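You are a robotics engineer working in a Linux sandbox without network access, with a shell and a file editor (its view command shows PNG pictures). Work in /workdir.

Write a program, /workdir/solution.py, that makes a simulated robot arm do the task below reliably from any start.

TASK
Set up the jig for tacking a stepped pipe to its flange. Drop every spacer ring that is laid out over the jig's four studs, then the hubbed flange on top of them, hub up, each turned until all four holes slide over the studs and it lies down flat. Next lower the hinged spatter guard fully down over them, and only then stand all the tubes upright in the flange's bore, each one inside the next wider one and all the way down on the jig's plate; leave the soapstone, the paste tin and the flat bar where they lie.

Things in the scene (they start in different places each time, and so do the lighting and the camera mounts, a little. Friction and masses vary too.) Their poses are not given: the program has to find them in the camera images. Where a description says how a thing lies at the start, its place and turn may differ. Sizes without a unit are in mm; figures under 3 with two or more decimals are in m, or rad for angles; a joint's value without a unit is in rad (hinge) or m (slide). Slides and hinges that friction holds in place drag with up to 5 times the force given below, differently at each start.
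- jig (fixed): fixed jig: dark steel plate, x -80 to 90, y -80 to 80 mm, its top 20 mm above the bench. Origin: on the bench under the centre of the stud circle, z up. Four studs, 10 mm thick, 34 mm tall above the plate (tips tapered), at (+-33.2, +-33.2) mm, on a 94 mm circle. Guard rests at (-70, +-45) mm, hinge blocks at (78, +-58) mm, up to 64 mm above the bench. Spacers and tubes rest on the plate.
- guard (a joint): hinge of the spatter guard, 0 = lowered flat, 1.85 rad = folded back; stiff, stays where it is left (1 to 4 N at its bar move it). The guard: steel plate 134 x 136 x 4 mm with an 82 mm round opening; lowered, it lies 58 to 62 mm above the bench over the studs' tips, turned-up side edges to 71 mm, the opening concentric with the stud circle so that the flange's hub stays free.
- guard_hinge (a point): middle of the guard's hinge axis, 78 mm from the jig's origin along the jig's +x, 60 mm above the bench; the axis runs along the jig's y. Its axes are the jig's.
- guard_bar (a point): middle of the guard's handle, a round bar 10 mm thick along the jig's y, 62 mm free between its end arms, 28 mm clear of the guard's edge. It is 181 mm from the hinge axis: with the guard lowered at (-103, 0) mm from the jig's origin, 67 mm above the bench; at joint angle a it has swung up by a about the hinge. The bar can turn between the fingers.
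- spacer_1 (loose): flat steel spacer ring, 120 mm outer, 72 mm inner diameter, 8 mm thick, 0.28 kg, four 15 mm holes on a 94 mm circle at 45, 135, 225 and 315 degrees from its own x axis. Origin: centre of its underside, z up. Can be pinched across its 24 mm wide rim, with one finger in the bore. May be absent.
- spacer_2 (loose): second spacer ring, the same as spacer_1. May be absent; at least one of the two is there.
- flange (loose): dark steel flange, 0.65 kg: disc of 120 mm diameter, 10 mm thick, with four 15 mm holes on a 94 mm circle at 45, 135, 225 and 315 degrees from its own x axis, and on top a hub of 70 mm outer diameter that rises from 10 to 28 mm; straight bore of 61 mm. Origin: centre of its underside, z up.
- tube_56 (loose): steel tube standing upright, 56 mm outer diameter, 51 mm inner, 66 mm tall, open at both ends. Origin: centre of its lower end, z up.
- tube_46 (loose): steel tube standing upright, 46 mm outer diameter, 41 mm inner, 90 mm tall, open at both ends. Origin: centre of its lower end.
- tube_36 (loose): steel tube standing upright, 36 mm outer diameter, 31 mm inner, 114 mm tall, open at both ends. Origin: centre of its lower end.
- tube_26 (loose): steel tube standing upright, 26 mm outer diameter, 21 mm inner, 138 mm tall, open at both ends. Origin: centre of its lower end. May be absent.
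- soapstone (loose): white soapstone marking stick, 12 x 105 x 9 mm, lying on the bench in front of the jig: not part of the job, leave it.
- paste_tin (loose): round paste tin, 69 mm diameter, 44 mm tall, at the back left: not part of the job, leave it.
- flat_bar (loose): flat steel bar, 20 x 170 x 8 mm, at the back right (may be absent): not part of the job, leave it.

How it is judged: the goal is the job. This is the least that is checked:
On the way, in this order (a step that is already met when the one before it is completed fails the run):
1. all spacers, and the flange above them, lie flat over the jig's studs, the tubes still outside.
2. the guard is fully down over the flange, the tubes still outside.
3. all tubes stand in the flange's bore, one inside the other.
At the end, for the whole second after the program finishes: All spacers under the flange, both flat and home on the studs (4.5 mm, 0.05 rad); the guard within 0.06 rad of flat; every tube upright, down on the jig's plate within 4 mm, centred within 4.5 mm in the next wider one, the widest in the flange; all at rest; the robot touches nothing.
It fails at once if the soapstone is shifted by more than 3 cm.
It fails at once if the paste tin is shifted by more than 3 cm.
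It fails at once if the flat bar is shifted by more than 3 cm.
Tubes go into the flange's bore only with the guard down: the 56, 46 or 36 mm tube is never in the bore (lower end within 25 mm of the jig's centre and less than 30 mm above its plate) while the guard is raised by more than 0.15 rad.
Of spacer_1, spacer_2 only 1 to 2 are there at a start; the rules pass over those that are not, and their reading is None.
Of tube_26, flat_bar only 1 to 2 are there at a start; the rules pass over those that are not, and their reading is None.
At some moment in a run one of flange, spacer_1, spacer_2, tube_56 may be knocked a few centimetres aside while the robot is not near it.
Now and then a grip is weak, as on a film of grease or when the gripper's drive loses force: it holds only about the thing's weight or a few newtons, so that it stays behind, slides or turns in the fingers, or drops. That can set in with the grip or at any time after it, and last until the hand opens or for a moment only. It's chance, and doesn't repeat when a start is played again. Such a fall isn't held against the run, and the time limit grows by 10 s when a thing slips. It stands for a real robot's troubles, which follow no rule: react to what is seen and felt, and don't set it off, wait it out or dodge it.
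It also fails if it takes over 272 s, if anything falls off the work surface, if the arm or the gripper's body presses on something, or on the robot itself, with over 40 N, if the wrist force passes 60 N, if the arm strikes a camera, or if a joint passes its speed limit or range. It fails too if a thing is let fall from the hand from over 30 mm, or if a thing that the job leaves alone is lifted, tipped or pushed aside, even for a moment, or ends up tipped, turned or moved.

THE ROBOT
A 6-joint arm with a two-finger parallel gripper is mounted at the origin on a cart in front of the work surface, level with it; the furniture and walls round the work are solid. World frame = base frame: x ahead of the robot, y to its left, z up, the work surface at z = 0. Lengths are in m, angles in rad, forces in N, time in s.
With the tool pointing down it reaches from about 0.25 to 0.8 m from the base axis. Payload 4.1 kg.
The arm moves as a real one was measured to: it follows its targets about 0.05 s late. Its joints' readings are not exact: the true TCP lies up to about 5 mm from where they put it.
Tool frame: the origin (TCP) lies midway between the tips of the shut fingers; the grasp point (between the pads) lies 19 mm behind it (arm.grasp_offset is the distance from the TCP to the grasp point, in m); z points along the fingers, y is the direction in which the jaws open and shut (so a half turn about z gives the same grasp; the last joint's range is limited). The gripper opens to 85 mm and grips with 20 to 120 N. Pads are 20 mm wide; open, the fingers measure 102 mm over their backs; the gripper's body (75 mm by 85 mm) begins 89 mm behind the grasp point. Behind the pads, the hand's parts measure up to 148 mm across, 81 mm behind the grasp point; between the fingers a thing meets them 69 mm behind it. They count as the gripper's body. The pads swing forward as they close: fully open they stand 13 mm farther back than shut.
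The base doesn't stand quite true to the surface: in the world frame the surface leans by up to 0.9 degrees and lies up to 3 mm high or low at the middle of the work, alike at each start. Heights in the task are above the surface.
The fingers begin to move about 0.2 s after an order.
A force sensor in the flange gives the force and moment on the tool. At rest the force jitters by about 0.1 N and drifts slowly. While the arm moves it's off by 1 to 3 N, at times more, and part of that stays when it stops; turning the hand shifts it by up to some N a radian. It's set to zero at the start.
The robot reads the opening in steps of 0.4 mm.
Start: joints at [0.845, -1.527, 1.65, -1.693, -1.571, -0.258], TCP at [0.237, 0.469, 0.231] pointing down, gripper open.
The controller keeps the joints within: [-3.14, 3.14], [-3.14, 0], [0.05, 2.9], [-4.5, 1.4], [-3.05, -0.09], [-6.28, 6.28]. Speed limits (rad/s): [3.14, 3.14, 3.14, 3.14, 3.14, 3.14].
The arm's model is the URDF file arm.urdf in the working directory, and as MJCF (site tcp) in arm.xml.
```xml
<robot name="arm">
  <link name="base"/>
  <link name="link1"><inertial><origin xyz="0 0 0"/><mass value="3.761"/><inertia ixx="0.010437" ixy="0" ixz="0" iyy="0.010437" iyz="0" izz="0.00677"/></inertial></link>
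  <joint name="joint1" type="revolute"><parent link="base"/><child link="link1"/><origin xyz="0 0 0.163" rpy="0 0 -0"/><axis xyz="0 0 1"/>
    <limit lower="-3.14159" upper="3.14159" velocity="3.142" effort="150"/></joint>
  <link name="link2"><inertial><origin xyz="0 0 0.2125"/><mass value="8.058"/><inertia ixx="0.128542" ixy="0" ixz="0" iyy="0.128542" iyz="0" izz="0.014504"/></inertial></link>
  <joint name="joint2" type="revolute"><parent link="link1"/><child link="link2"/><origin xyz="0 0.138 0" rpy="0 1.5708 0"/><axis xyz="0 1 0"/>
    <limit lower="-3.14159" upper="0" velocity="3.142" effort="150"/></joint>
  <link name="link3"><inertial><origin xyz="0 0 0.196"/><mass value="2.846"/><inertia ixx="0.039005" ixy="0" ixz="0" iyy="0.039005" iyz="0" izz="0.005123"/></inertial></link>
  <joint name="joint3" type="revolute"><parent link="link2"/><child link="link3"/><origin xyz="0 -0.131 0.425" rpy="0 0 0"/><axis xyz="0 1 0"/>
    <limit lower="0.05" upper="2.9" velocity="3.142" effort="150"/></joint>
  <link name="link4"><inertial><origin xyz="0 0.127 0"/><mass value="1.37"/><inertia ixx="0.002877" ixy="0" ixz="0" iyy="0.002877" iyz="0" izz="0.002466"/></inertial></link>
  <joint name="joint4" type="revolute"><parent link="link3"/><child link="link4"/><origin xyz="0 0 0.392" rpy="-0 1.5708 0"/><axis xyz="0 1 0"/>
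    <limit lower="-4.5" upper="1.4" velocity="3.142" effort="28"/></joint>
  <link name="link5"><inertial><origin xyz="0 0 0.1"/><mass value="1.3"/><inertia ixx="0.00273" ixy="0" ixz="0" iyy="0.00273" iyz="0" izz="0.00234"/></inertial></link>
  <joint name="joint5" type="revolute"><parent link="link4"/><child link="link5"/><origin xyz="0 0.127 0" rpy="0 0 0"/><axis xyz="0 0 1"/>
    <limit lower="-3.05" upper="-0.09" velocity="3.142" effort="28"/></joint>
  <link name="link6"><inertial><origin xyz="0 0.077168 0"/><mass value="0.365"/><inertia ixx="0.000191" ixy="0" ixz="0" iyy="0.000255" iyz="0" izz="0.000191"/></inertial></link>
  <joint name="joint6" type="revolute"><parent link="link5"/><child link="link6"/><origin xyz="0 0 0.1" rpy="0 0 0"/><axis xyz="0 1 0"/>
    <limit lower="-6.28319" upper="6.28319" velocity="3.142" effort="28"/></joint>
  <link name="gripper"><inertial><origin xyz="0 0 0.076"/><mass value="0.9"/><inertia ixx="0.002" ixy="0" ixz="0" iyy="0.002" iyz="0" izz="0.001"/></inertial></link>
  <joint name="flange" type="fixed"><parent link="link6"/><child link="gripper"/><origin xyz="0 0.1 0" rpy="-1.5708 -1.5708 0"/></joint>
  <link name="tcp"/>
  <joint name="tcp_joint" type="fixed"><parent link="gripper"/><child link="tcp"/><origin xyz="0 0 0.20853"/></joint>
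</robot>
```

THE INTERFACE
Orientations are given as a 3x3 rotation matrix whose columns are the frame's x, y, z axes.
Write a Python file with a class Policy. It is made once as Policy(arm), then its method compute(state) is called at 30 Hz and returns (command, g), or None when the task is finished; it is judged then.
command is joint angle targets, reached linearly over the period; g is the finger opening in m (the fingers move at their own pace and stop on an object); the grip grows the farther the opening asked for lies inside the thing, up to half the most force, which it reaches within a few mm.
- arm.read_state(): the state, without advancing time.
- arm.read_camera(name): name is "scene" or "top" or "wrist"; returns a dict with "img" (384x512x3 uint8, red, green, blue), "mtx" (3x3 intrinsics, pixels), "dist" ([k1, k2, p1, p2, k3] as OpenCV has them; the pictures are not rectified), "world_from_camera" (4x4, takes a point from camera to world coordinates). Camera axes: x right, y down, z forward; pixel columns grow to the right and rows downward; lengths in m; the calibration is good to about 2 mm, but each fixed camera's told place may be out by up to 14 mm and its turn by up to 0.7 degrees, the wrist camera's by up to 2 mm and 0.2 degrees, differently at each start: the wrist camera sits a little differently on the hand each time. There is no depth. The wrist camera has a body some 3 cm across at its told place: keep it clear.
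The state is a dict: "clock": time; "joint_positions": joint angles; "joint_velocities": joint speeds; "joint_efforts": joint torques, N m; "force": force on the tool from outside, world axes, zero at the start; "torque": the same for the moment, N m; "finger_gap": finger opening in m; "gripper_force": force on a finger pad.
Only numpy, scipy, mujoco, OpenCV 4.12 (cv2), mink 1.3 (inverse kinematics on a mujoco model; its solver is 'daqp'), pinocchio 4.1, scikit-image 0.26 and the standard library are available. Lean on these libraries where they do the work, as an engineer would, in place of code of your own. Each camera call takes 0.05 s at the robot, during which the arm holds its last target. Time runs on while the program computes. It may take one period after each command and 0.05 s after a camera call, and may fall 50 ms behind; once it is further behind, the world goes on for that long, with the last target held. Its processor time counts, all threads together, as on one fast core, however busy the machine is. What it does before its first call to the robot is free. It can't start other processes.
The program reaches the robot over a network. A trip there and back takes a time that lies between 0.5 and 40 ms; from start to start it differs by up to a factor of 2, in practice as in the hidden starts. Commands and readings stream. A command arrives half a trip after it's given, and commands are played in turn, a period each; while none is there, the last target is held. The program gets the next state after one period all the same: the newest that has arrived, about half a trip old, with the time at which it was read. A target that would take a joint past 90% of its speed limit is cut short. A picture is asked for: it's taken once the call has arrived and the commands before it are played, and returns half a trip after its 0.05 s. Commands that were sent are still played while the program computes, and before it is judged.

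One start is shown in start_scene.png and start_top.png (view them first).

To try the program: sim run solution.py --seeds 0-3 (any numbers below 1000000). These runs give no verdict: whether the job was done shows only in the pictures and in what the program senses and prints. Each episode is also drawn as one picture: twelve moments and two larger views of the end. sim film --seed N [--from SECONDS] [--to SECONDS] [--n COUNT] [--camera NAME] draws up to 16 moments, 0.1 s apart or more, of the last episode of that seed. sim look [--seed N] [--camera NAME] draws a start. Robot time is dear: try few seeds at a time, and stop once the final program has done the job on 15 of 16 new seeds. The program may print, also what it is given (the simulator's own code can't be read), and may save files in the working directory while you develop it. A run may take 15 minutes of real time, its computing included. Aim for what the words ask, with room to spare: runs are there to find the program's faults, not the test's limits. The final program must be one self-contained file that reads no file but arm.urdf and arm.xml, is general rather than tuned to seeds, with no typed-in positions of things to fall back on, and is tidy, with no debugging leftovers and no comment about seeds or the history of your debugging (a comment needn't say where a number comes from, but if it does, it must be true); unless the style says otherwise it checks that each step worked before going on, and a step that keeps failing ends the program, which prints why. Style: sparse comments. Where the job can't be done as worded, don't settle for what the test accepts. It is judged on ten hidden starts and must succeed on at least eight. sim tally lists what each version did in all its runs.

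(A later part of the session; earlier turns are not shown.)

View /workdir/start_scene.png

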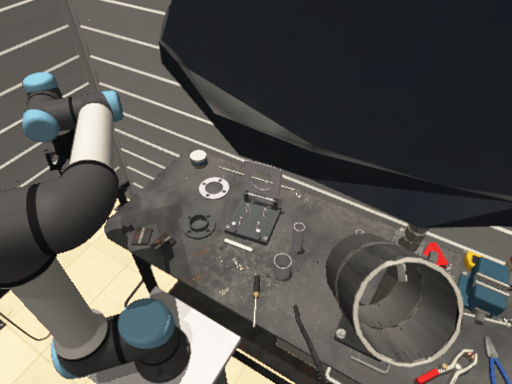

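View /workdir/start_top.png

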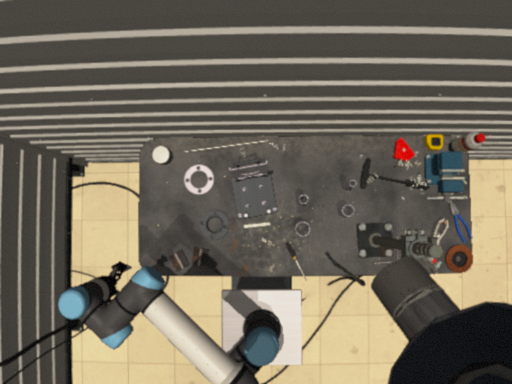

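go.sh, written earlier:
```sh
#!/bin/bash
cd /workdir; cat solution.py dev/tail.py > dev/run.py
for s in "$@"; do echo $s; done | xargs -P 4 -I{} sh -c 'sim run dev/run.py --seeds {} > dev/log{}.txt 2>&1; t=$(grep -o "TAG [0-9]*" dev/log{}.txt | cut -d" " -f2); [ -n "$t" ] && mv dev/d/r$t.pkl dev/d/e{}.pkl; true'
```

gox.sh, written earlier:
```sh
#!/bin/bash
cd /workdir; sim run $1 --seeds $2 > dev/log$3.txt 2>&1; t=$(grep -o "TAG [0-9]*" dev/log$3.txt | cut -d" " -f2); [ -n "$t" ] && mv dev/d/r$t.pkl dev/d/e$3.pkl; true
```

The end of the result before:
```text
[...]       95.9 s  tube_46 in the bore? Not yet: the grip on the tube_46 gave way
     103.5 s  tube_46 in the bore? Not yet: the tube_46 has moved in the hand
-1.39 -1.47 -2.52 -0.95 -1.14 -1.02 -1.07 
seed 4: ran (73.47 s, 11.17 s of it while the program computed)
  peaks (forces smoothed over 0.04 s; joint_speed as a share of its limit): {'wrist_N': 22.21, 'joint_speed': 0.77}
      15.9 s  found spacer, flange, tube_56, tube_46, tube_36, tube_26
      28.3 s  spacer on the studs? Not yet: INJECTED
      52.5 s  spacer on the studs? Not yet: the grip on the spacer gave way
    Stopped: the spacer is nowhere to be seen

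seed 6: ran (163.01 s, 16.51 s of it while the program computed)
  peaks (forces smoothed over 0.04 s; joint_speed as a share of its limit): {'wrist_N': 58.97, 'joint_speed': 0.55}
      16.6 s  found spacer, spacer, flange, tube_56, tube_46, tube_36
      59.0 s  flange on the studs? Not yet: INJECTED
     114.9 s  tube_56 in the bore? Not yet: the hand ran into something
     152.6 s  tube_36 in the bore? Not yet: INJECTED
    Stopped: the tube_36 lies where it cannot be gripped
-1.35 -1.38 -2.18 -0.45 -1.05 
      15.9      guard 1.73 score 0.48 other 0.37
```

```bash
cd /workdir; cat -n solution.py | sed -n 1,520p
```

```bash
cd /workdir; cat -n solution.py | sed -n '521,$p'
```

```bash
cd /workdir; cat dev/logx1.txt | tail -60; echo ------; tail -50 dev/logx2.txt; cat dev/exp2.py; cat dev/tail.py dev/go.sh dev/gox.sh
```

```text
     1	"""Set up the pipe jig: spacers and flange over the studs, guard down, tubes nested in the bore.
     2	
     3	Parts are found by fitting their circular edges to wrist camera pictures. The camera and the lean of
     4	the bench are calibrated on the jig first; all later poses are in that bench frame.
     5	"""
     6	from copy import copy
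     7	from dataclasses import dataclass
     8	
     9	import cv2
    10	import mink
    11	import mujoco
    12	import numpy as np
    13	from scipy import fft
    14	from scipy.optimize import least_squares
    15	from scipy.spatial.transform import Rotation
    16	
    17	cv2.setNumThreads(1)
    18	
    19	MM = 1e-3
    20	DT = 1 / 30
    21	OPEN = 0.085
    22	PLATE = 0.020
    23	STUD_TOP = 0.054
    24	HINGE = np.array([0.078, 0.0, 0.060])
    25	BAR = np.array([-0.181, 0.0, 0.007])
    26	TUBE_HEIGHTS = {56: 66, 46: 90, 36: 114, 26: 138}
    27	TRIES = 6
    28	FIRM = 35.0
    29	
    30	# The cell: the part of the bench that is searched, and fixed furniture as cylinders (end, end, radius).
    31	AREA = np.array([[0.27, -0.47], [0.76, 0.50]])
    32	SURVEY = [(0.43, 0.31), (0.56, 0.29), (0.55, 0.05), (0.56, -0.24), (0.46, -0.22), (0.47, -0.03)]
    33	WALL_X = 0.785
    34	FURNITURE = [((0.273, -0.402, 0.375), (0.117, -0.484, 0.551), 0.077), ((0.35, -0.455, 0), (0.361, -0.467, 0.51), 0.03),
    35	             ((0.295, 0.22, -0.01), (0.29, 0.38, -0.01), 0.035), ((0.35, -0.097, 0.01), (0.22, -0.16, 0.01), 0.015),
    36	             ((0.555, -0.41, 0.01), (0.675, -0.427, 0.01), 0.02), ((0.27, -0.395, 0), (0.425, -0.395, 0), 0.025)]
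    37	ROOM = 0.02
    38	
    39	
    40	class Setback(Exception):
    41	    """An attempt went wrong and may be repeated."""
    42	
    43	
    44	class Failure(Exception):
    45	    """The job cannot go on."""
    46	
    47	
    48	# ---------------------------------------------------------------- geometry
    49	
    50	def rot(axis, angle):
    51	    return Rotation.from_euler(axis, angle).as_matrix()
    52	
    53	
    54	def frame(p=(0, 0, 0), R=np.eye(3)):
    55	    T = np.eye(4)
    56	    T[:3, :3], T[:3, 3] = R, p
    57	    return T
    58	
    59	
    60	def apply(T, points):
    61	    return np.asarray(points) @ T[:3, :3].T + T[:3, 3]
    62	
    63	
    64	def shifted(T, d):
    65	    return frame(T[:3, 3] + d, T[:3, :3])
    66	
    67	
    68	def at_height(T, z):
    69	    return shifted(T, (0, 0, z - T[2, 3]))
    70	
    71	
    72	def nudge(T, x):
    73	    """T shifted by x[:3] mm and turned about its own origin by x[3:] hundredths of a radian."""
    74	    return frame(T[:3, 3] + x[:3] * MM, Rotation.from_rotvec(0.01 * x[3:]).as_matrix() @ T[:3, :3])
    75	
    76	
    77	def heading(T):
    78	    return np.arctan2(T[1, 0] - T[0, 1], T[0, 0] + T[1, 1])
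    79	
    80	
    81	def lean(T):
    82	    return np.arccos(np.clip(abs(T[2, 2]), 0, 1))
    83	
    84	
    85	def apart(A, B):
    86	    return np.linalg.norm(A[:2, 3] - B[:2, 3])
    87	
    88	
    89	DOWN = rot("x", np.pi)
    90	
    91	
    92	def hand(p, yaw, tilt=0.0):
    93	    return frame(p, rot("z", yaw) @ DOWN @ rot("y", tilt))
    94	
    95	
    96	def to_vector(T):
    97	    """Hand pose as position, tilt (rotation vector) and a yaw that stays inside the last joint's range."""
    98	    R = T[:3, :3] @ DOWN
    99	    yaw = (heading(R) + 1.2) % (2 * np.pi) - 1.2
   100	    return np.r_[T[:3, 3], Rotation.from_matrix(R @ rot("z", -yaw)).as_rotvec()[:2], yaw]
   101	
   102	
   103	def to_pose(v):
   104	    return frame(v[:3], Rotation.from_rotvec([v[3], v[4], 0]).as_matrix() @ rot("z", v[5]) @ DOWN)
   105	
   106	
   107	def pad_setback(gap):
   108	    """How far the finger tips stand behind the TCP at this opening."""
   109	    return 0.0548 - np.sqrt(0.055 ** 2 - (gap / 2 - 0.0068) ** 2)
   110	
   111	
   112	def hand_points(gap):
   113	    back = pad_setback(gap)
   114	    tiers = [(back, 0.011, gap / 2 + 0.009), (back + 0.02, 0.011, gap / 2 + 0.012), (back + 0.045, 0.014, gap / 2 + 0.026),
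   115	             (0.08, 0.02, 0.05 + gap / 4), (0.10, 0.02, 0.074), (0.11, 0.038, 0.043), (0.16, 0.038, 0.043), (0.21, 0.04, 0.043)]
   116	    points = [(a * x, b * y, -z) for z, x, y in tiers for a in (-1, 0, 1) for b in (-1, -0.5, 0.5, 1)]
   117	    return np.array(points + [(0.085, y, z) for y in (-0.02, 0.015) for z in (-0.17, -0.205)])
   118	
   119	
   120	def cylinder_distance(points, a, b, radius):
   121	    axis = np.subtract(b, a)
   122	    length = np.linalg.norm(axis)
   123	    along = (points - a) @ axis / length
   124	    side = np.linalg.norm(points - a - np.outer(along, axis / length), axis=1) - radius
   125	    end = np.maximum(-along, along - length)
   126	    return np.hypot(np.maximum(side, 0), np.maximum(end, 0)) + np.minimum(np.maximum(side, end), 0)
   127	
   128	
   129	class Kinematics:
   130	    # Capsules round the forearm and the wrist: body, two ends in its frame, radius.
   131	    CAPSULES = [("link3", (0, 0, 0), (0, 0, 0.39), 0.04), ("link4", (0, -0.02, 0), (0, 0.12, 0), 0.042),
   132	                ("link5", (0, 0, -0.02), (0, 0, 0.1), 0.042), ("link6", (0, -0.02, 0), (0, 0.1, 0), 0.042)]
   133	
   134	    def __init__(self):
   135	        self.config = mink.Configuration(mujoco.MjModel.from_xml_path("arm.xml"))
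   136	        self.task = mink.FrameTask("tcp", "site", position_cost=1.0, orientation_cost=0.3)
   137	
   138	    def forward(self, q):
   139	        self.config.update(q)
   140	        return self.config.get_transform_frame_to_world("tcp", "site").as_matrix()
   141	
   142	    def inverse(self, T, q):
   143	        """Joint angles near q for the pose T, or None."""
   144	        self.config.update(q)
   145	        self.task.set_target(mink.SE3.from_matrix(T))
   146	        for _ in range(25):
   147	            step = mink.solve_ik(self.config, [self.task], 1.0, "daqp", damping=1e-9)
   148	            size = np.abs(step).max()
   149	            self.config.integrate_inplace(step * min(1, 0.6 / (size + 1e-9)), 1.0)
   150	            if size < 2e-3:
   151	                return self.config.q if np.linalg.norm(self.task.compute_error(self.config)) < 1e-3 else None
   152	        return None
   153	
   154	    def spheres(self):
   155	        """Centres and radii that cover the arm as last solved."""
   156	        centres, radii = [], []
   157	        for name, a, b, r in self.CAPSULES:
   158	            body = self.config.data.body(name)
   159	            centres.append(body.xpos + np.linspace(a, b, 12) @ body.xmat.reshape(3, 3).T)
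   160	            radii += [r] * 12
   161	        return np.vstack(centres), np.array(radii)
   162	
   163	
   164	# ---------------------------------------------------------------- vision
   165	
   166	class Shape:
   167	    """Points on a thing's edges, with the edges' directions and their normals out of the metal."""
   168	
   169	    def __init__(self, circles=(), lines=(), bright=False):
   170	        """Circles are level: (x, y, z, radius, +1 for a rim or -1 for a hole). Lines: (end, end, normal). In mm."""
   171	        points, tangents, normals = [], [], []
   172	        for x, y, z, r, side in circles:
   173	            a = np.linspace(0, 2 * np.pi, int(np.clip(4 * r, 16, 120)), endpoint=False)
   174	            out = np.c_[np.cos(a), np.sin(a), 0 * a]
   175	            points.append((x, y, z) + r * out)
   176	            tangents.append(np.cross(out, (0, 0, 1)))
   177	            normals.append(side * out)
   178	        for a, b, normal in lines:
   179	            d = np.subtract(b, a)
   180	            n = int(np.linalg.norm(d) / 2.5)
   181	            points.append(np.linspace(a, b, n))
   182	            tangents.append(np.tile(d / np.linalg.norm(d), (n, 1)))
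   183	            normals.append(np.tile(normal, (n, 1)))
   184	        self.points, self.tangents, self.normals = np.vstack(points) * MM, np.vstack(tangents), np.vstack(normals)
   185	        self.bright = bright
   186	
   187	    def keep(self, chosen):
   188	        self.points, self.tangents, self.normals = self.points[chosen], self.tangents[chosen], self.normals[chosen]
   189	
   190	
   191	STUDS = [(33.23 * a, 33.23 * b) for a in (1, -1) for b in (1, -1)]
   192	BOLTS = [(-65.8, 70.2), (-65.8, -70.2), (75.7, 33.9), (75.7, -33.9)]
   193	JIG_POSTS = [(x, y, 54, 5) for x, y in STUDS] + [(x, s * y, top, r) for x, y, top, r in ((-70, 45, 58, 7), (78, 58, 64, 11)) for s in (1, -1)]
   194	JIG_FLAT = [(x, y, 20.3, 7.9, 1) for x, y in STUDS] + [(x, y, 23.1, r, s) for x, y in BOLTS for r, s in ((6.55, 1), (2.25, -1))]
   195	JIG_ROUGH = Shape(JIG_FLAT[:4] + JIG_FLAT[4::2], bright=True)
   196	JIG = Shape(JIG_FLAT + [(-70, y, 57.3, 7, 1) for y in (45, -45)], bright=True)
   197	HUB = Shape([(0, 0, 28, 35, 1), (0, 0, 28, 30.5, -1)])
   198	TIN = Shape([(0, 0, 44, 34.5, 1)], bright=True)
   199	SOAPSTONE = Shape(lines=[((-52, 6 * s, 9), (52, 6 * s, 9), (0, s, 0)) for s in (-1, 1)]
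   200	                  + [((52 * s, -5, 9), (52 * s, 5, 9), (s, 0, 0)) for s in (-1, 1)], bright=True)
   201	
   202	
   203	def guard_frame(jig, angle):
   204	    return jig @ frame(HINGE, rot("y", angle))
   205	
   206	
   207	def guard_shape(eye):
   208	    """The guard in its own frame, as seen from the point eye in that frame."""
   209	    z = 2 * np.sign(eye[2])
   210	    sight = (eye - BAR) * (1, 0, 1)
   211	    across = np.cross(sight, (0, 1, 0)) / np.linalg.norm(sight)
   212	    lines = [((-148, -66, h), (-148, 66, h), (-1, 0, 0)) for h in (-2, 2)]
   213	    lines += [((-148, y, z), (-14, y, z), (0, np.sign(y), 0)) for y in (-68, 68)]
   214	    lines += [(BAR / MM + 5 * n + (0, -36, 0), BAR / MM + 5 * n + (0, 36, 0), n) for n in (across, -across)] * 2
   215	    return Shape([(-78, 0, z, 41, -1)], lines)
   216	
   217	
   218	@dataclass(eq=False)
   219	class Part:
   220	    name: str
   221	    kind: str
   222	    outline: Shape
   223	    shape: Shape
   224	    radius: float
   225	    height: float
   226	    pinch: float
   227	    pose: np.ndarray = None
   228	
   229	    def cylinder(self, at_least=0.0):
   230	        return self.pose[:3, 3], apply(self.pose, (0, 0, max(self.height, at_least))), self.radius
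   231	
   232	    def askew(self):
   233	        return self.pose[2, 3] > 0.006 or lean(self.pose) > 0.06
   234	
   235	    def pace(self):
   236	        """A carrying speed at which it would not topple if it fell."""
   237	        return min(0.8 * np.sqrt(2 * 9.81 * (np.hypot(self.height / 2, self.radius) - self.height / 2)), 0.3)
   238	
   239	    def hull(self):
   240	        a = np.linspace(0, 2 * np.pi, 16, endpoint=False)
   241	        return np.vstack([np.c_[self.radius * np.cos(a), self.radius * np.sin(a), z + 0 * a] for z in np.linspace(0, self.height, 4)])
   242	
   243	
   244	def make_spacer():
   245	    rims = [(0, 0, 8, 60, 1), (0, 0, 8, 36, -1)]
   246	    holes = [(x, y, 8, 7.5, -1) for x, y in STUDS]
   247	    return Part("spacer", "spacer", Shape(rims, bright=True), Shape(rims + holes, bright=True), 0.06, 0.008, 0.024)
   248	
   249	
   250	def make_flange():
   251	    rims = [(0, 0, 10, 60, 1), (0, 0, 28, 35, 1), (0, 0, 28, 30.5, -1)]
   252	    holes = [(x, y, 10, 7.5, -1) for x, y in STUDS]
   253	    return Part("flange", "flange", Shape(rims), Shape(rims + holes), 0.06, 0.028, 0.07)
   254	
   255	
   256	def make_tube(d):
   257	    h = TUBE_HEIGHTS[d]
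   258	    r = d / 2 - 0.25  # the tubes are faceted, which makes them look slightly narrower
   259	    rim = Shape([(0, 0, h, r, 1), (0, 0, h, r - 2.5, -1)], bright=True)
   260	    return Part(f"tube_{d}", "tube", rim, rim, d / 2 * MM, h * MM, d * MM)
   261	
   262	
   263	class View:
   264	    """An undistorted wrist camera picture; `clear` is 1 where the hand does not hide the scene."""
   265	
   266	    def __init__(self, shot, gap):
   267	        self.told_K, self.told_T = np.array(shot["mtx"], float), np.array(shot["world_from_camera"], float)
   268	        maps = cv2.initUndistortRectifyMap(self.told_K, np.array(shot["dist"], float), None, self.told_K,
   269	                                           shot["img"].shape[1::-1], cv2.CV_32FC1)
   270	        rgb = cv2.remap(shot["img"], *maps, cv2.INTER_CUBIC, borderMode=cv2.BORDER_REPLICATE).astype(np.float32)
   271	        self.grey = cv2.GaussianBlur(rgb.mean(axis=2), (0, 0), 0.6)
   272	        # Shadows leave the tint alone, so it shows dark steel where brightness does not.
   273	        r, g, b = cv2.split(np.log(cv2.GaussianBlur(rgb, (0, 0), 1.1) + 15))
   274	        self.tint = cv2.merge([3 * (r - b), 3.4 * (g - (r + b) / 2)])
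   275	        self.clear = np.zeros_like(self.grey)
   276	        self.clear[3:340, 3:-3] = 1
   277	        u, top = 1000 * gap, 210 + 850 * pad_setback(gap)
   278	        for side in (-1, 1):
   279	            finger = [(0.95 * u - 4, top), (u + 17, top), (1.4 * u + 42, 272), (280, 345 - 0.6 * u), (280, 384), (0.5 * u, 384), (1.1 * u - 4, 310)]
   280	            cv2.fillPoly(self.clear, [np.int32([(270 + side * x, y) for x, y in finger])], 0)
   281	        self.place(np.eye(4), np.eye(4), 1.0)
   282	
   283	    def place(self, bench, mount, zoom):
   284	        self.T = np.linalg.inv(bench) @ self.told_T @ mount
   285	        self.K = self.told_K @ np.diag([zoom, zoom, 1])
   286	        return self
   287	
   288	    def project(self, points):
   289	        c = (points - self.T[:3, 3]) @ self.T[:3, :3] @ self.K.T
   290	        return c[:, :2] / np.maximum(c[:, 2:], MM)
   291	
   292	    @staticmethod
   293	    def sample(image, uv):
   294	        uv = np.clip(uv, -9, 999).astype(np.float32)
   295	        return cv2.remap(image, uv[..., 0], uv[..., 1], cv2.INTER_LINEAR)
   296	
   297	    def edges(self, shape, T, reach):
   298	        """For each point of the shape, the best image edge within `reach` pixels across it."""
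   299	        R, P = T[:3, :3], apply(T, shape.points)
   300	        uv = self.project(P)
   301	        along = self.project(P + MM * shape.tangents @ R.T) - uv
   302	        n = along[:, ::-1] * (1, -1) / (np.linalg.norm(along, axis=1, keepdims=True) + 1e-9)
   303	        n *= np.sign(np.sum(n * (self.project(P + MM * shape.normals @ R.T) - uv), axis=1, keepdims=True))
   304	        s = np.arange(-reach - 1, reach + 1.01, 0.5)
   305	        line = uv[:, None] + s[:, None] * n[:, None]
   306	        strip = [line + k * n[:, None, ::-1] * (1, -1) for k in (-1.2, 0, 1.2)]
   307	        grey, seen = sum(self.sample(self.grey, a) for a in strip) / 3, self.sample(self.clear, line).min(axis=1) > 0.5
   308	        fall = grey[:, :-2] - grey[:, 2:]
   309	        slope, trust = np.abs(fall), np.ones_like(fall)
   310	        wall = np.sum(shape.normals @ R.T * (self.T[:3, 3] - P), axis=1) > 0
   311	        if shape.bright:
   312	            # A bright face outshines its own wall, but in shadow it can be darker than what lies behind it.
   313	            trust = np.where(fall > 0, 1, 0.5 * ~wall[:, None])
   314	        else:
   315	            tint = sum(self.sample(self.tint, a) for a in strip) / 3
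   316	            slope = np.hypot(slope, (grey[:, 1:-1] + 15) * np.linalg.norm(tint[:, :-2] - tint[:, 2:], axis=2))
   317	        mid, s, trust = slope[:, 1:-1], s[2:-2], trust[:, 1:-1]
   318	        contrast = np.where((mid >= slope[:, :-2]) & (mid > slope[:, 2:]), mid, 0) / (grey[:, 2:-2] + 15)
   319	        k = np.argmax(trust * contrast / (contrast + 0.04) * np.exp(-0.5 * (s / reach) ** 2), axis=1)
   320	        i = np.arange(len(k))
   321	        a, b, c = slope[i, k], slope[i, k + 1], slope[i, k + 2]
   322	        offset = s[k] + 0.25 * np.clip((a - c) / np.minimum(a - 2 * b + c, -1e-6), -1, 1)
   323	        faint = 0.014 if shape.bright else 0.02
   324	        strength = seen * np.sqrt(trust[i, k]) * contrast[i, k] ** 2 / (contrast[i, k] ** 2 + faint ** 2)
   325	        # Where the wall under an edge faces the camera, its foot blurs the edge.
   326	        return Edges(uv + offset[:, None] * n, n, offset, strength, strength * np.where(wall, 0.6, 1), seen)
   327	
   328	    def edge_field(self, origin, size, cell, bright):
   329	        """Edge directions on a level grid, as: visible, doubled angle (two layers) and, if `bright`, plain angle."""
   330	        H = self.K @ self.T[:3, :3].T @ np.c_[(cell, 0, 0), (0, cell, 0), origin - self.T[:3, 3]]
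   331	        layers = [self.clear, np.log(self.grey + 15)] + ([] if bright else list(cv2.split(self.tint)))
   332	        clear, *flat = (cv2.warpPerspective(a, H, size, flags=cv2.INTER_LINEAR | cv2.WARP_INVERSE_MAP) for a in layers)
   333	        clear = cv2.erode(clear, np.ones((3, 3)))
   334	        gx, gy = (np.array([cv2.Sobel(a, -1, *d) for a in flat]) for d in ((1, 0), (0, 1)))
   335	        energy = (gx * gx + gy * gy).sum(axis=0) + (65 * cell) ** 2
   336	        doubled = [(gx * gx - gy * gy).sum(axis=0), 2 * (gx * gy).sum(axis=0)]
   337	        signed = [-gx[0] * np.sqrt(energy), -gy[0] * np.sqrt(energy)]
   338	        return np.array([energy] + doubled + (signed if bright else [])) / energy * clear
   339	
   340	    def misfit(self, points, edges):
   341	        return np.sum((self.project(points) - edges.places) * edges.normals, axis=1) * edges.weight
   342	
   343	
   344	@dataclass
   345	class Edges:
   346	    places: np.ndarray
   347	    normals: np.ndarray
   348	    offset: np.ndarray
   349	    strength: np.ndarray
   350	    weight: np.ndarray
   351	    seen: np.ndarray
   352	
   353	
   354	def support(shape, T, views, within=0.9):
   355	    """The share of the shape's visible outline that lies on image edges."""
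   356	    found = [v.edges(shape, T, within + 1.1) for v in views]
   357	    hits = sum(e.strength[np.abs(e.offset) < within].sum() for e in found)
   358	    return hits / max(sum(e.seen.sum() for e in found), 0.4 * len(shape.points))
   359	
   360	
   361	SINK, SLIDE, LEVEL, FREE = np.array([[0, 0, 1, 0, 0, 0], [1, 1, 0, 0, 0, 1], [1, 1, 1, 0, 0, 1], [1] * 6])
   362	
   363	
   364	def fit(shape, T, views, free=LEVEL, reaches=(6, 4, 2.5, 2)):
   365	    """Refine those of a pose's three shifts and three turns that are marked in `free`."""
   366	    pivot = frame((0, 0, shape.points[:, 2].mean()))
   367	    points, start, x = shape.points - pivot[:3, 3], T @ pivot, np.zeros(6)
   368	    for reach in reaches:
   369	        found = [v.edges(shape, nudge(start, x) @ np.linalg.inv(pivot), reach) for v in views]
   370	
   371	        def misfit(x):
   372	            P = apply(nudge(start, x * free), points)
   373	            return np.concatenate([v.misfit(P, e) for v, e in zip(views, found)] + [x * (0.02, 0.02, 0.1, 0.1, 0.1, 0.05)])
   374	
   375	        x = least_squares(misfit, x, loss="cauchy", f_scale=reach / 4, max_nfev=6).x * free
   376	    return nudge(start, x) @ np.linalg.inv(pivot)
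   377	
   378	
   379	def calibrate(views, jig):
   380	    """Fit the jig's pose, the camera's seat on the hand and its focal length to several views."""
   381	    x = np.zeros(13)
   382	    prior = np.array([0.02] * 6 + [0.4] * 3 + [2] * 3 + [0.3])
   383	
   384	    def unpack(x):
   385	        mount, zoom = nudge(np.eye(4), x[6:12]), 1 + 0.01 * x[12]
   386	        for v in views:
   387	            v.place(np.eye(4), mount, zoom)
   388	        return nudge(jig, x[:6]), mount, zoom
   389	
   390	    for reach in (6, 4, 2.5, 2, 2):
   391	        T = unpack(x)[0]
   392	        found = [v.edges(JIG, T, reach) for v in views]
   393	
   394	        def misfit(x):
   395	            P = apply(unpack(x)[0], JIG.points)
   396	            return np.concatenate([v.misfit(P, e) for v, e in zip(views, found)] + [prior * x])
   397	
   398	        x = least_squares(misfit, x, loss="cauchy", f_scale=reach / 4, max_nfev=6).x
   399	    return unpack(x)
   400	
   401	
   402	def search(shape, views, box, yaws=(0.0,), base=0.0, count=1, cell=1.5 * MM, spacing=0.06):
   403	    """The best level poses of a shape standing at height `base` inside box, each with its match (0 to 1)."""
   404	    pad = int(np.linalg.norm(shape.points[:, :2], axis=1).max() / cell) + 2
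   405	    nx, ny = (int(n) for n in (box[1] - box[0]) / cell)
   406	    grid = tuple(fft.next_fast_len(n + 2 * pad, real=True) for n in (ny, nx))
   407	    heights = shape.points[:, 2].round(2)
   408	    levels = [heights == height for height in np.unique(heights)]
   409	    origins = [np.r_[box[0] - pad * cell, base + shape.points[level, 2].mean()] for level in levels]
   410	    fields = [fft.rfft2(sum(v.edge_field(o, grid[::-1], cell, shape.bright) for v in views)) for o in origins]
   411	    score = []
   412	    for yaw in yaws:
   413	        R, product = rot("z", yaw), 0
   414	        for level, field in zip(levels, fields):
   415	            i, j = ((shape.points[level] @ R.T)[:, :2] / cell).round().astype(int).T + pad
   416	            c, s, _ = (shape.normals[level] @ R.T).T
   417	            weights = [1, c * c - s * s, 2 * c * s] + ([c, s] if shape.bright else [])
   418	            kernels = np.zeros((len(weights), *grid), np.float32)
   419	            for kernel, weight in zip(kernels, weights):
   420	                np.add.at(kernel, (j, i), weight)
   421	            product = product + field * fft.rfft2(kernels).conj()
   422	        seen, total = fft.irfft2(np.array([product[0], 2 * product[1:].mean(axis=0)]), grid)[:, :ny, :nx]
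   423	        score.append(total / np.maximum(seen, 0.7 * len(shape.points)))
   424	    score = np.array(score)
   425	    best = []
   426	    for _ in range(count):
   427	        k, j, i = np.unravel_index(score.argmax(), score.shape)
   428	        best.append((frame(np.r_[box[0] + cell * np.array([i, j]), base], rot("z", yaws[k])), float(score[k, j, i])))
   429	        n = min(pad, int(spacing / cell))
   430	        score[:, max(j - n, 0):j + n, max(i - n, 0):i + n] = -1
   431	    return best
   432	
   433	
   434	def find_askew(ring, views, near, avoid):
   435	    """The pose of a ring that has come to rest on top of something near the pose `near`, or None."""
   436	    guesses, tilted = [], copy(views[0])
   437	    for step in range(5):
   438	        for a in np.linspace(0, 2 * np.pi, max(6 * step, 1), endpoint=False):
   439	            for z in np.arange(max(0.009 * step - 0.003, 0.006), 0.068, 0.014):
   440	                plane = frame((*near[:2, 3], z), Rotation.from_rotvec(0.15 * step * np.array([np.cos(a), np.sin(a), 0])).as_matrix())
   441	                tilted.T = np.linalg.inv(plane) @ views[0].T
   442	                T, match = search(ring.outline, [tilted], around(frame(), 0.08), cell=2 * MM)[0]
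   443	                guesses.append((match, plane @ T))
   444	    found = []
   445	    for match, T in sorted(guesses, key=lambda g: -g[0])[:16]:
   446	        T, quality = measure(ring, fit(ring.outline, fit(ring.outline, T, views[:1], FREE), views, FREE), views, FREE)
   447	        note(f"askew {T[:3, 3]} lean {lean(T):.2f} match {match:.2f} support {quality:.2f}")
   448	        known = any(np.linalg.norm((T - other)[:3, 3]) < 0.005 for other in avoid)
   449	        if quality > GOOD[ring.kind] + 0.05 and not known and right_metal(ring, T, views, 0.25):
   450	            found.append((quality, T))
   451	    return max(found, key=lambda f: f[0])[1] if found else None
   452	
   453	
   454	def silhouette(tube, T, view):
   455	    """The outline that a tube at T shows to the view."""
   456	    eye = apply(np.linalg.inv(T), view.T[:3, 3])
   457	    r, h = tube.radius / MM - 0.25, tube.height / MM
   458	    toward, wide = np.arctan2(eye[1], eye[0]), np.arccos(tube.radius / np.linalg.norm(eye[:2]))
   459	    sides = [rot("z", toward + a)[:, 0] for a in (wide, -wide)]
   460	    shape = Shape([(0, 0, 0, r, 1), (0, 0, h, r, 1)], [(r * n, r * n + (0, 0, h), n) for n in sides])
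   461	    shape.keep(shape.normals[:, :2] @ eye[:2] > 0)
   462	    return shape
   463	
   464	
   465	def fit_lying(tube, T, views):
   466	    for reach in (6, 4, 2.5, 2):
   467	        for view in views:
   468	            if view.edges(silhouette(tube, T, view), T, reach).seen.mean() > 0.7:
   469	                T = fit(silhouette(tube, T, view), T, [view], SLIDE, (reach,))
   470	    return T
   471	
   472	
   473	def lying_support(tube, T, views):
   474	    return np.array([support(silhouette(tube, T, v), T, [v], 1.4) for v in views])
   475	
   476	
   477	def find_lying(tube, views, earlier, jig):
   478	    """The pose (x up) of a toppled tube that the earlier views do not show, or None."""
   479	    r, h = tube.radius / MM, tube.height / MM
   480	    plan = Shape(lines=[((-h / 2, s * r, r), (h / 2, s * r, r), (0, s, 0)) for s in (-1, 1)]
   481	                 + [((s * h / 2, -r, r), (s * h / 2, r, r), (s, 0, 0)) for s in (-1, 1)])
   482	    found = []
   483	    for T, match in search(plan, views, AREA, np.arange(0, np.pi, 0.06), count=14, cell=2 * MM, spacing=0.02):
   484	        if apart(T, jig) > 0.085:
   485	            T = fit_lying(tube, T @ frame((tube.height / 2, 0, tube.radius), rot("y", -np.pi / 2)), views)
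   486	            now, before = (np.sort(lying_support(tube, T, vs))[-2:].mean() for vs in (views, earlier))
   487	            note(f"lying {T[:3, 3]} {T[:3, 2]} match {match:.2f} now {now:.2f} before {before:.2f}")
   488	            if now > 0.5 and now > before + 0.15:
   489	                found.append((now + match - before, T))
   490	    return max(found, key=lambda f: f[0])[1] if found else None
   491	
   492	
   493	def find_seated(part, seat, view):
   494	    """The part's pose if it is seen within the play of its seat, else None."""
   495	    if part.kind == "tube":
   496	        T, _ = search(part.shape, [view], around(seat, 0.007), base=seat[2, 3], cell=0.5 * MM)[0]
   497	        T = fit(part.shape, T, [view], SLIDE, (2, 1.5))
   498	    else:
   499	        T = fit(part.shape, fit(part.shape, seat, [view], LEVEL, (5, 4, 3)), [view], FREE, (2, 2))
   500	    quality = support(part.shape, T, [view])
   501	    note(f"seated {part.name} d {((T[:3, 3] - seat[:3, 3]) / MM).round(2)} lean {lean(T):.3f} support {quality:.2f}")
   502	    home = apart(T, seat) < 0.0045 and -0.006 < T[2, 3] - seat[2, 3] < 0.003 and lean(T) < 0.05
   503	    return at_height(T, seat[2, 3]) if home and quality > GOOD[part.kind] and right_metal(part, T, [view], 0.25) else None
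   504	
   505	
   506	def find_held(part, expected, view, free):
   507	    """The pose of a part that may have slid in the fingers since it was at `expected`, and its support."""
   508	    T = fit(part.shape, fit(part.shape, expected, [view], free * LEVEL, (4, 3)), [view], free, (2.5, 2))
   509	    if support(part.shape, T, [view]) < GOOD[part.kind] + 0.35:
   510	        starts = [shifted(expected, (0, 0, -z)) for z in (0.004, 0.008, 0.012)]
   511	        others = [fit(part.shape, S, [view], free, (5, 4, 3, 2, 2)) for S in starts]
   512	        T = max([T] + others, key=lambda U: support(part.shape, U, [view]) + 0.08 * (U is T))
   513	    return T, support(part.shape, T, [view])
   514	
   515	
   516	def fit_foot(tube, T, view, jaws):
   517	    """Refine a held tube's pose by its lower end, allowing that it may have swung about the axis of the jaws."""
   518	    eye = apply(np.linalg.inv(T), view.T[:3, 3])[:2]
   519	    r, h = tube.radius / MM - 0.25, tube.height / MM
   520	    foot, whole = Shape([(0, 0, 0, r, 1)]), Shape([(0, 0, 0, r, 1), (0, 0, h, r, 1), (0, 0, h, r - 2.5, -1)])
```

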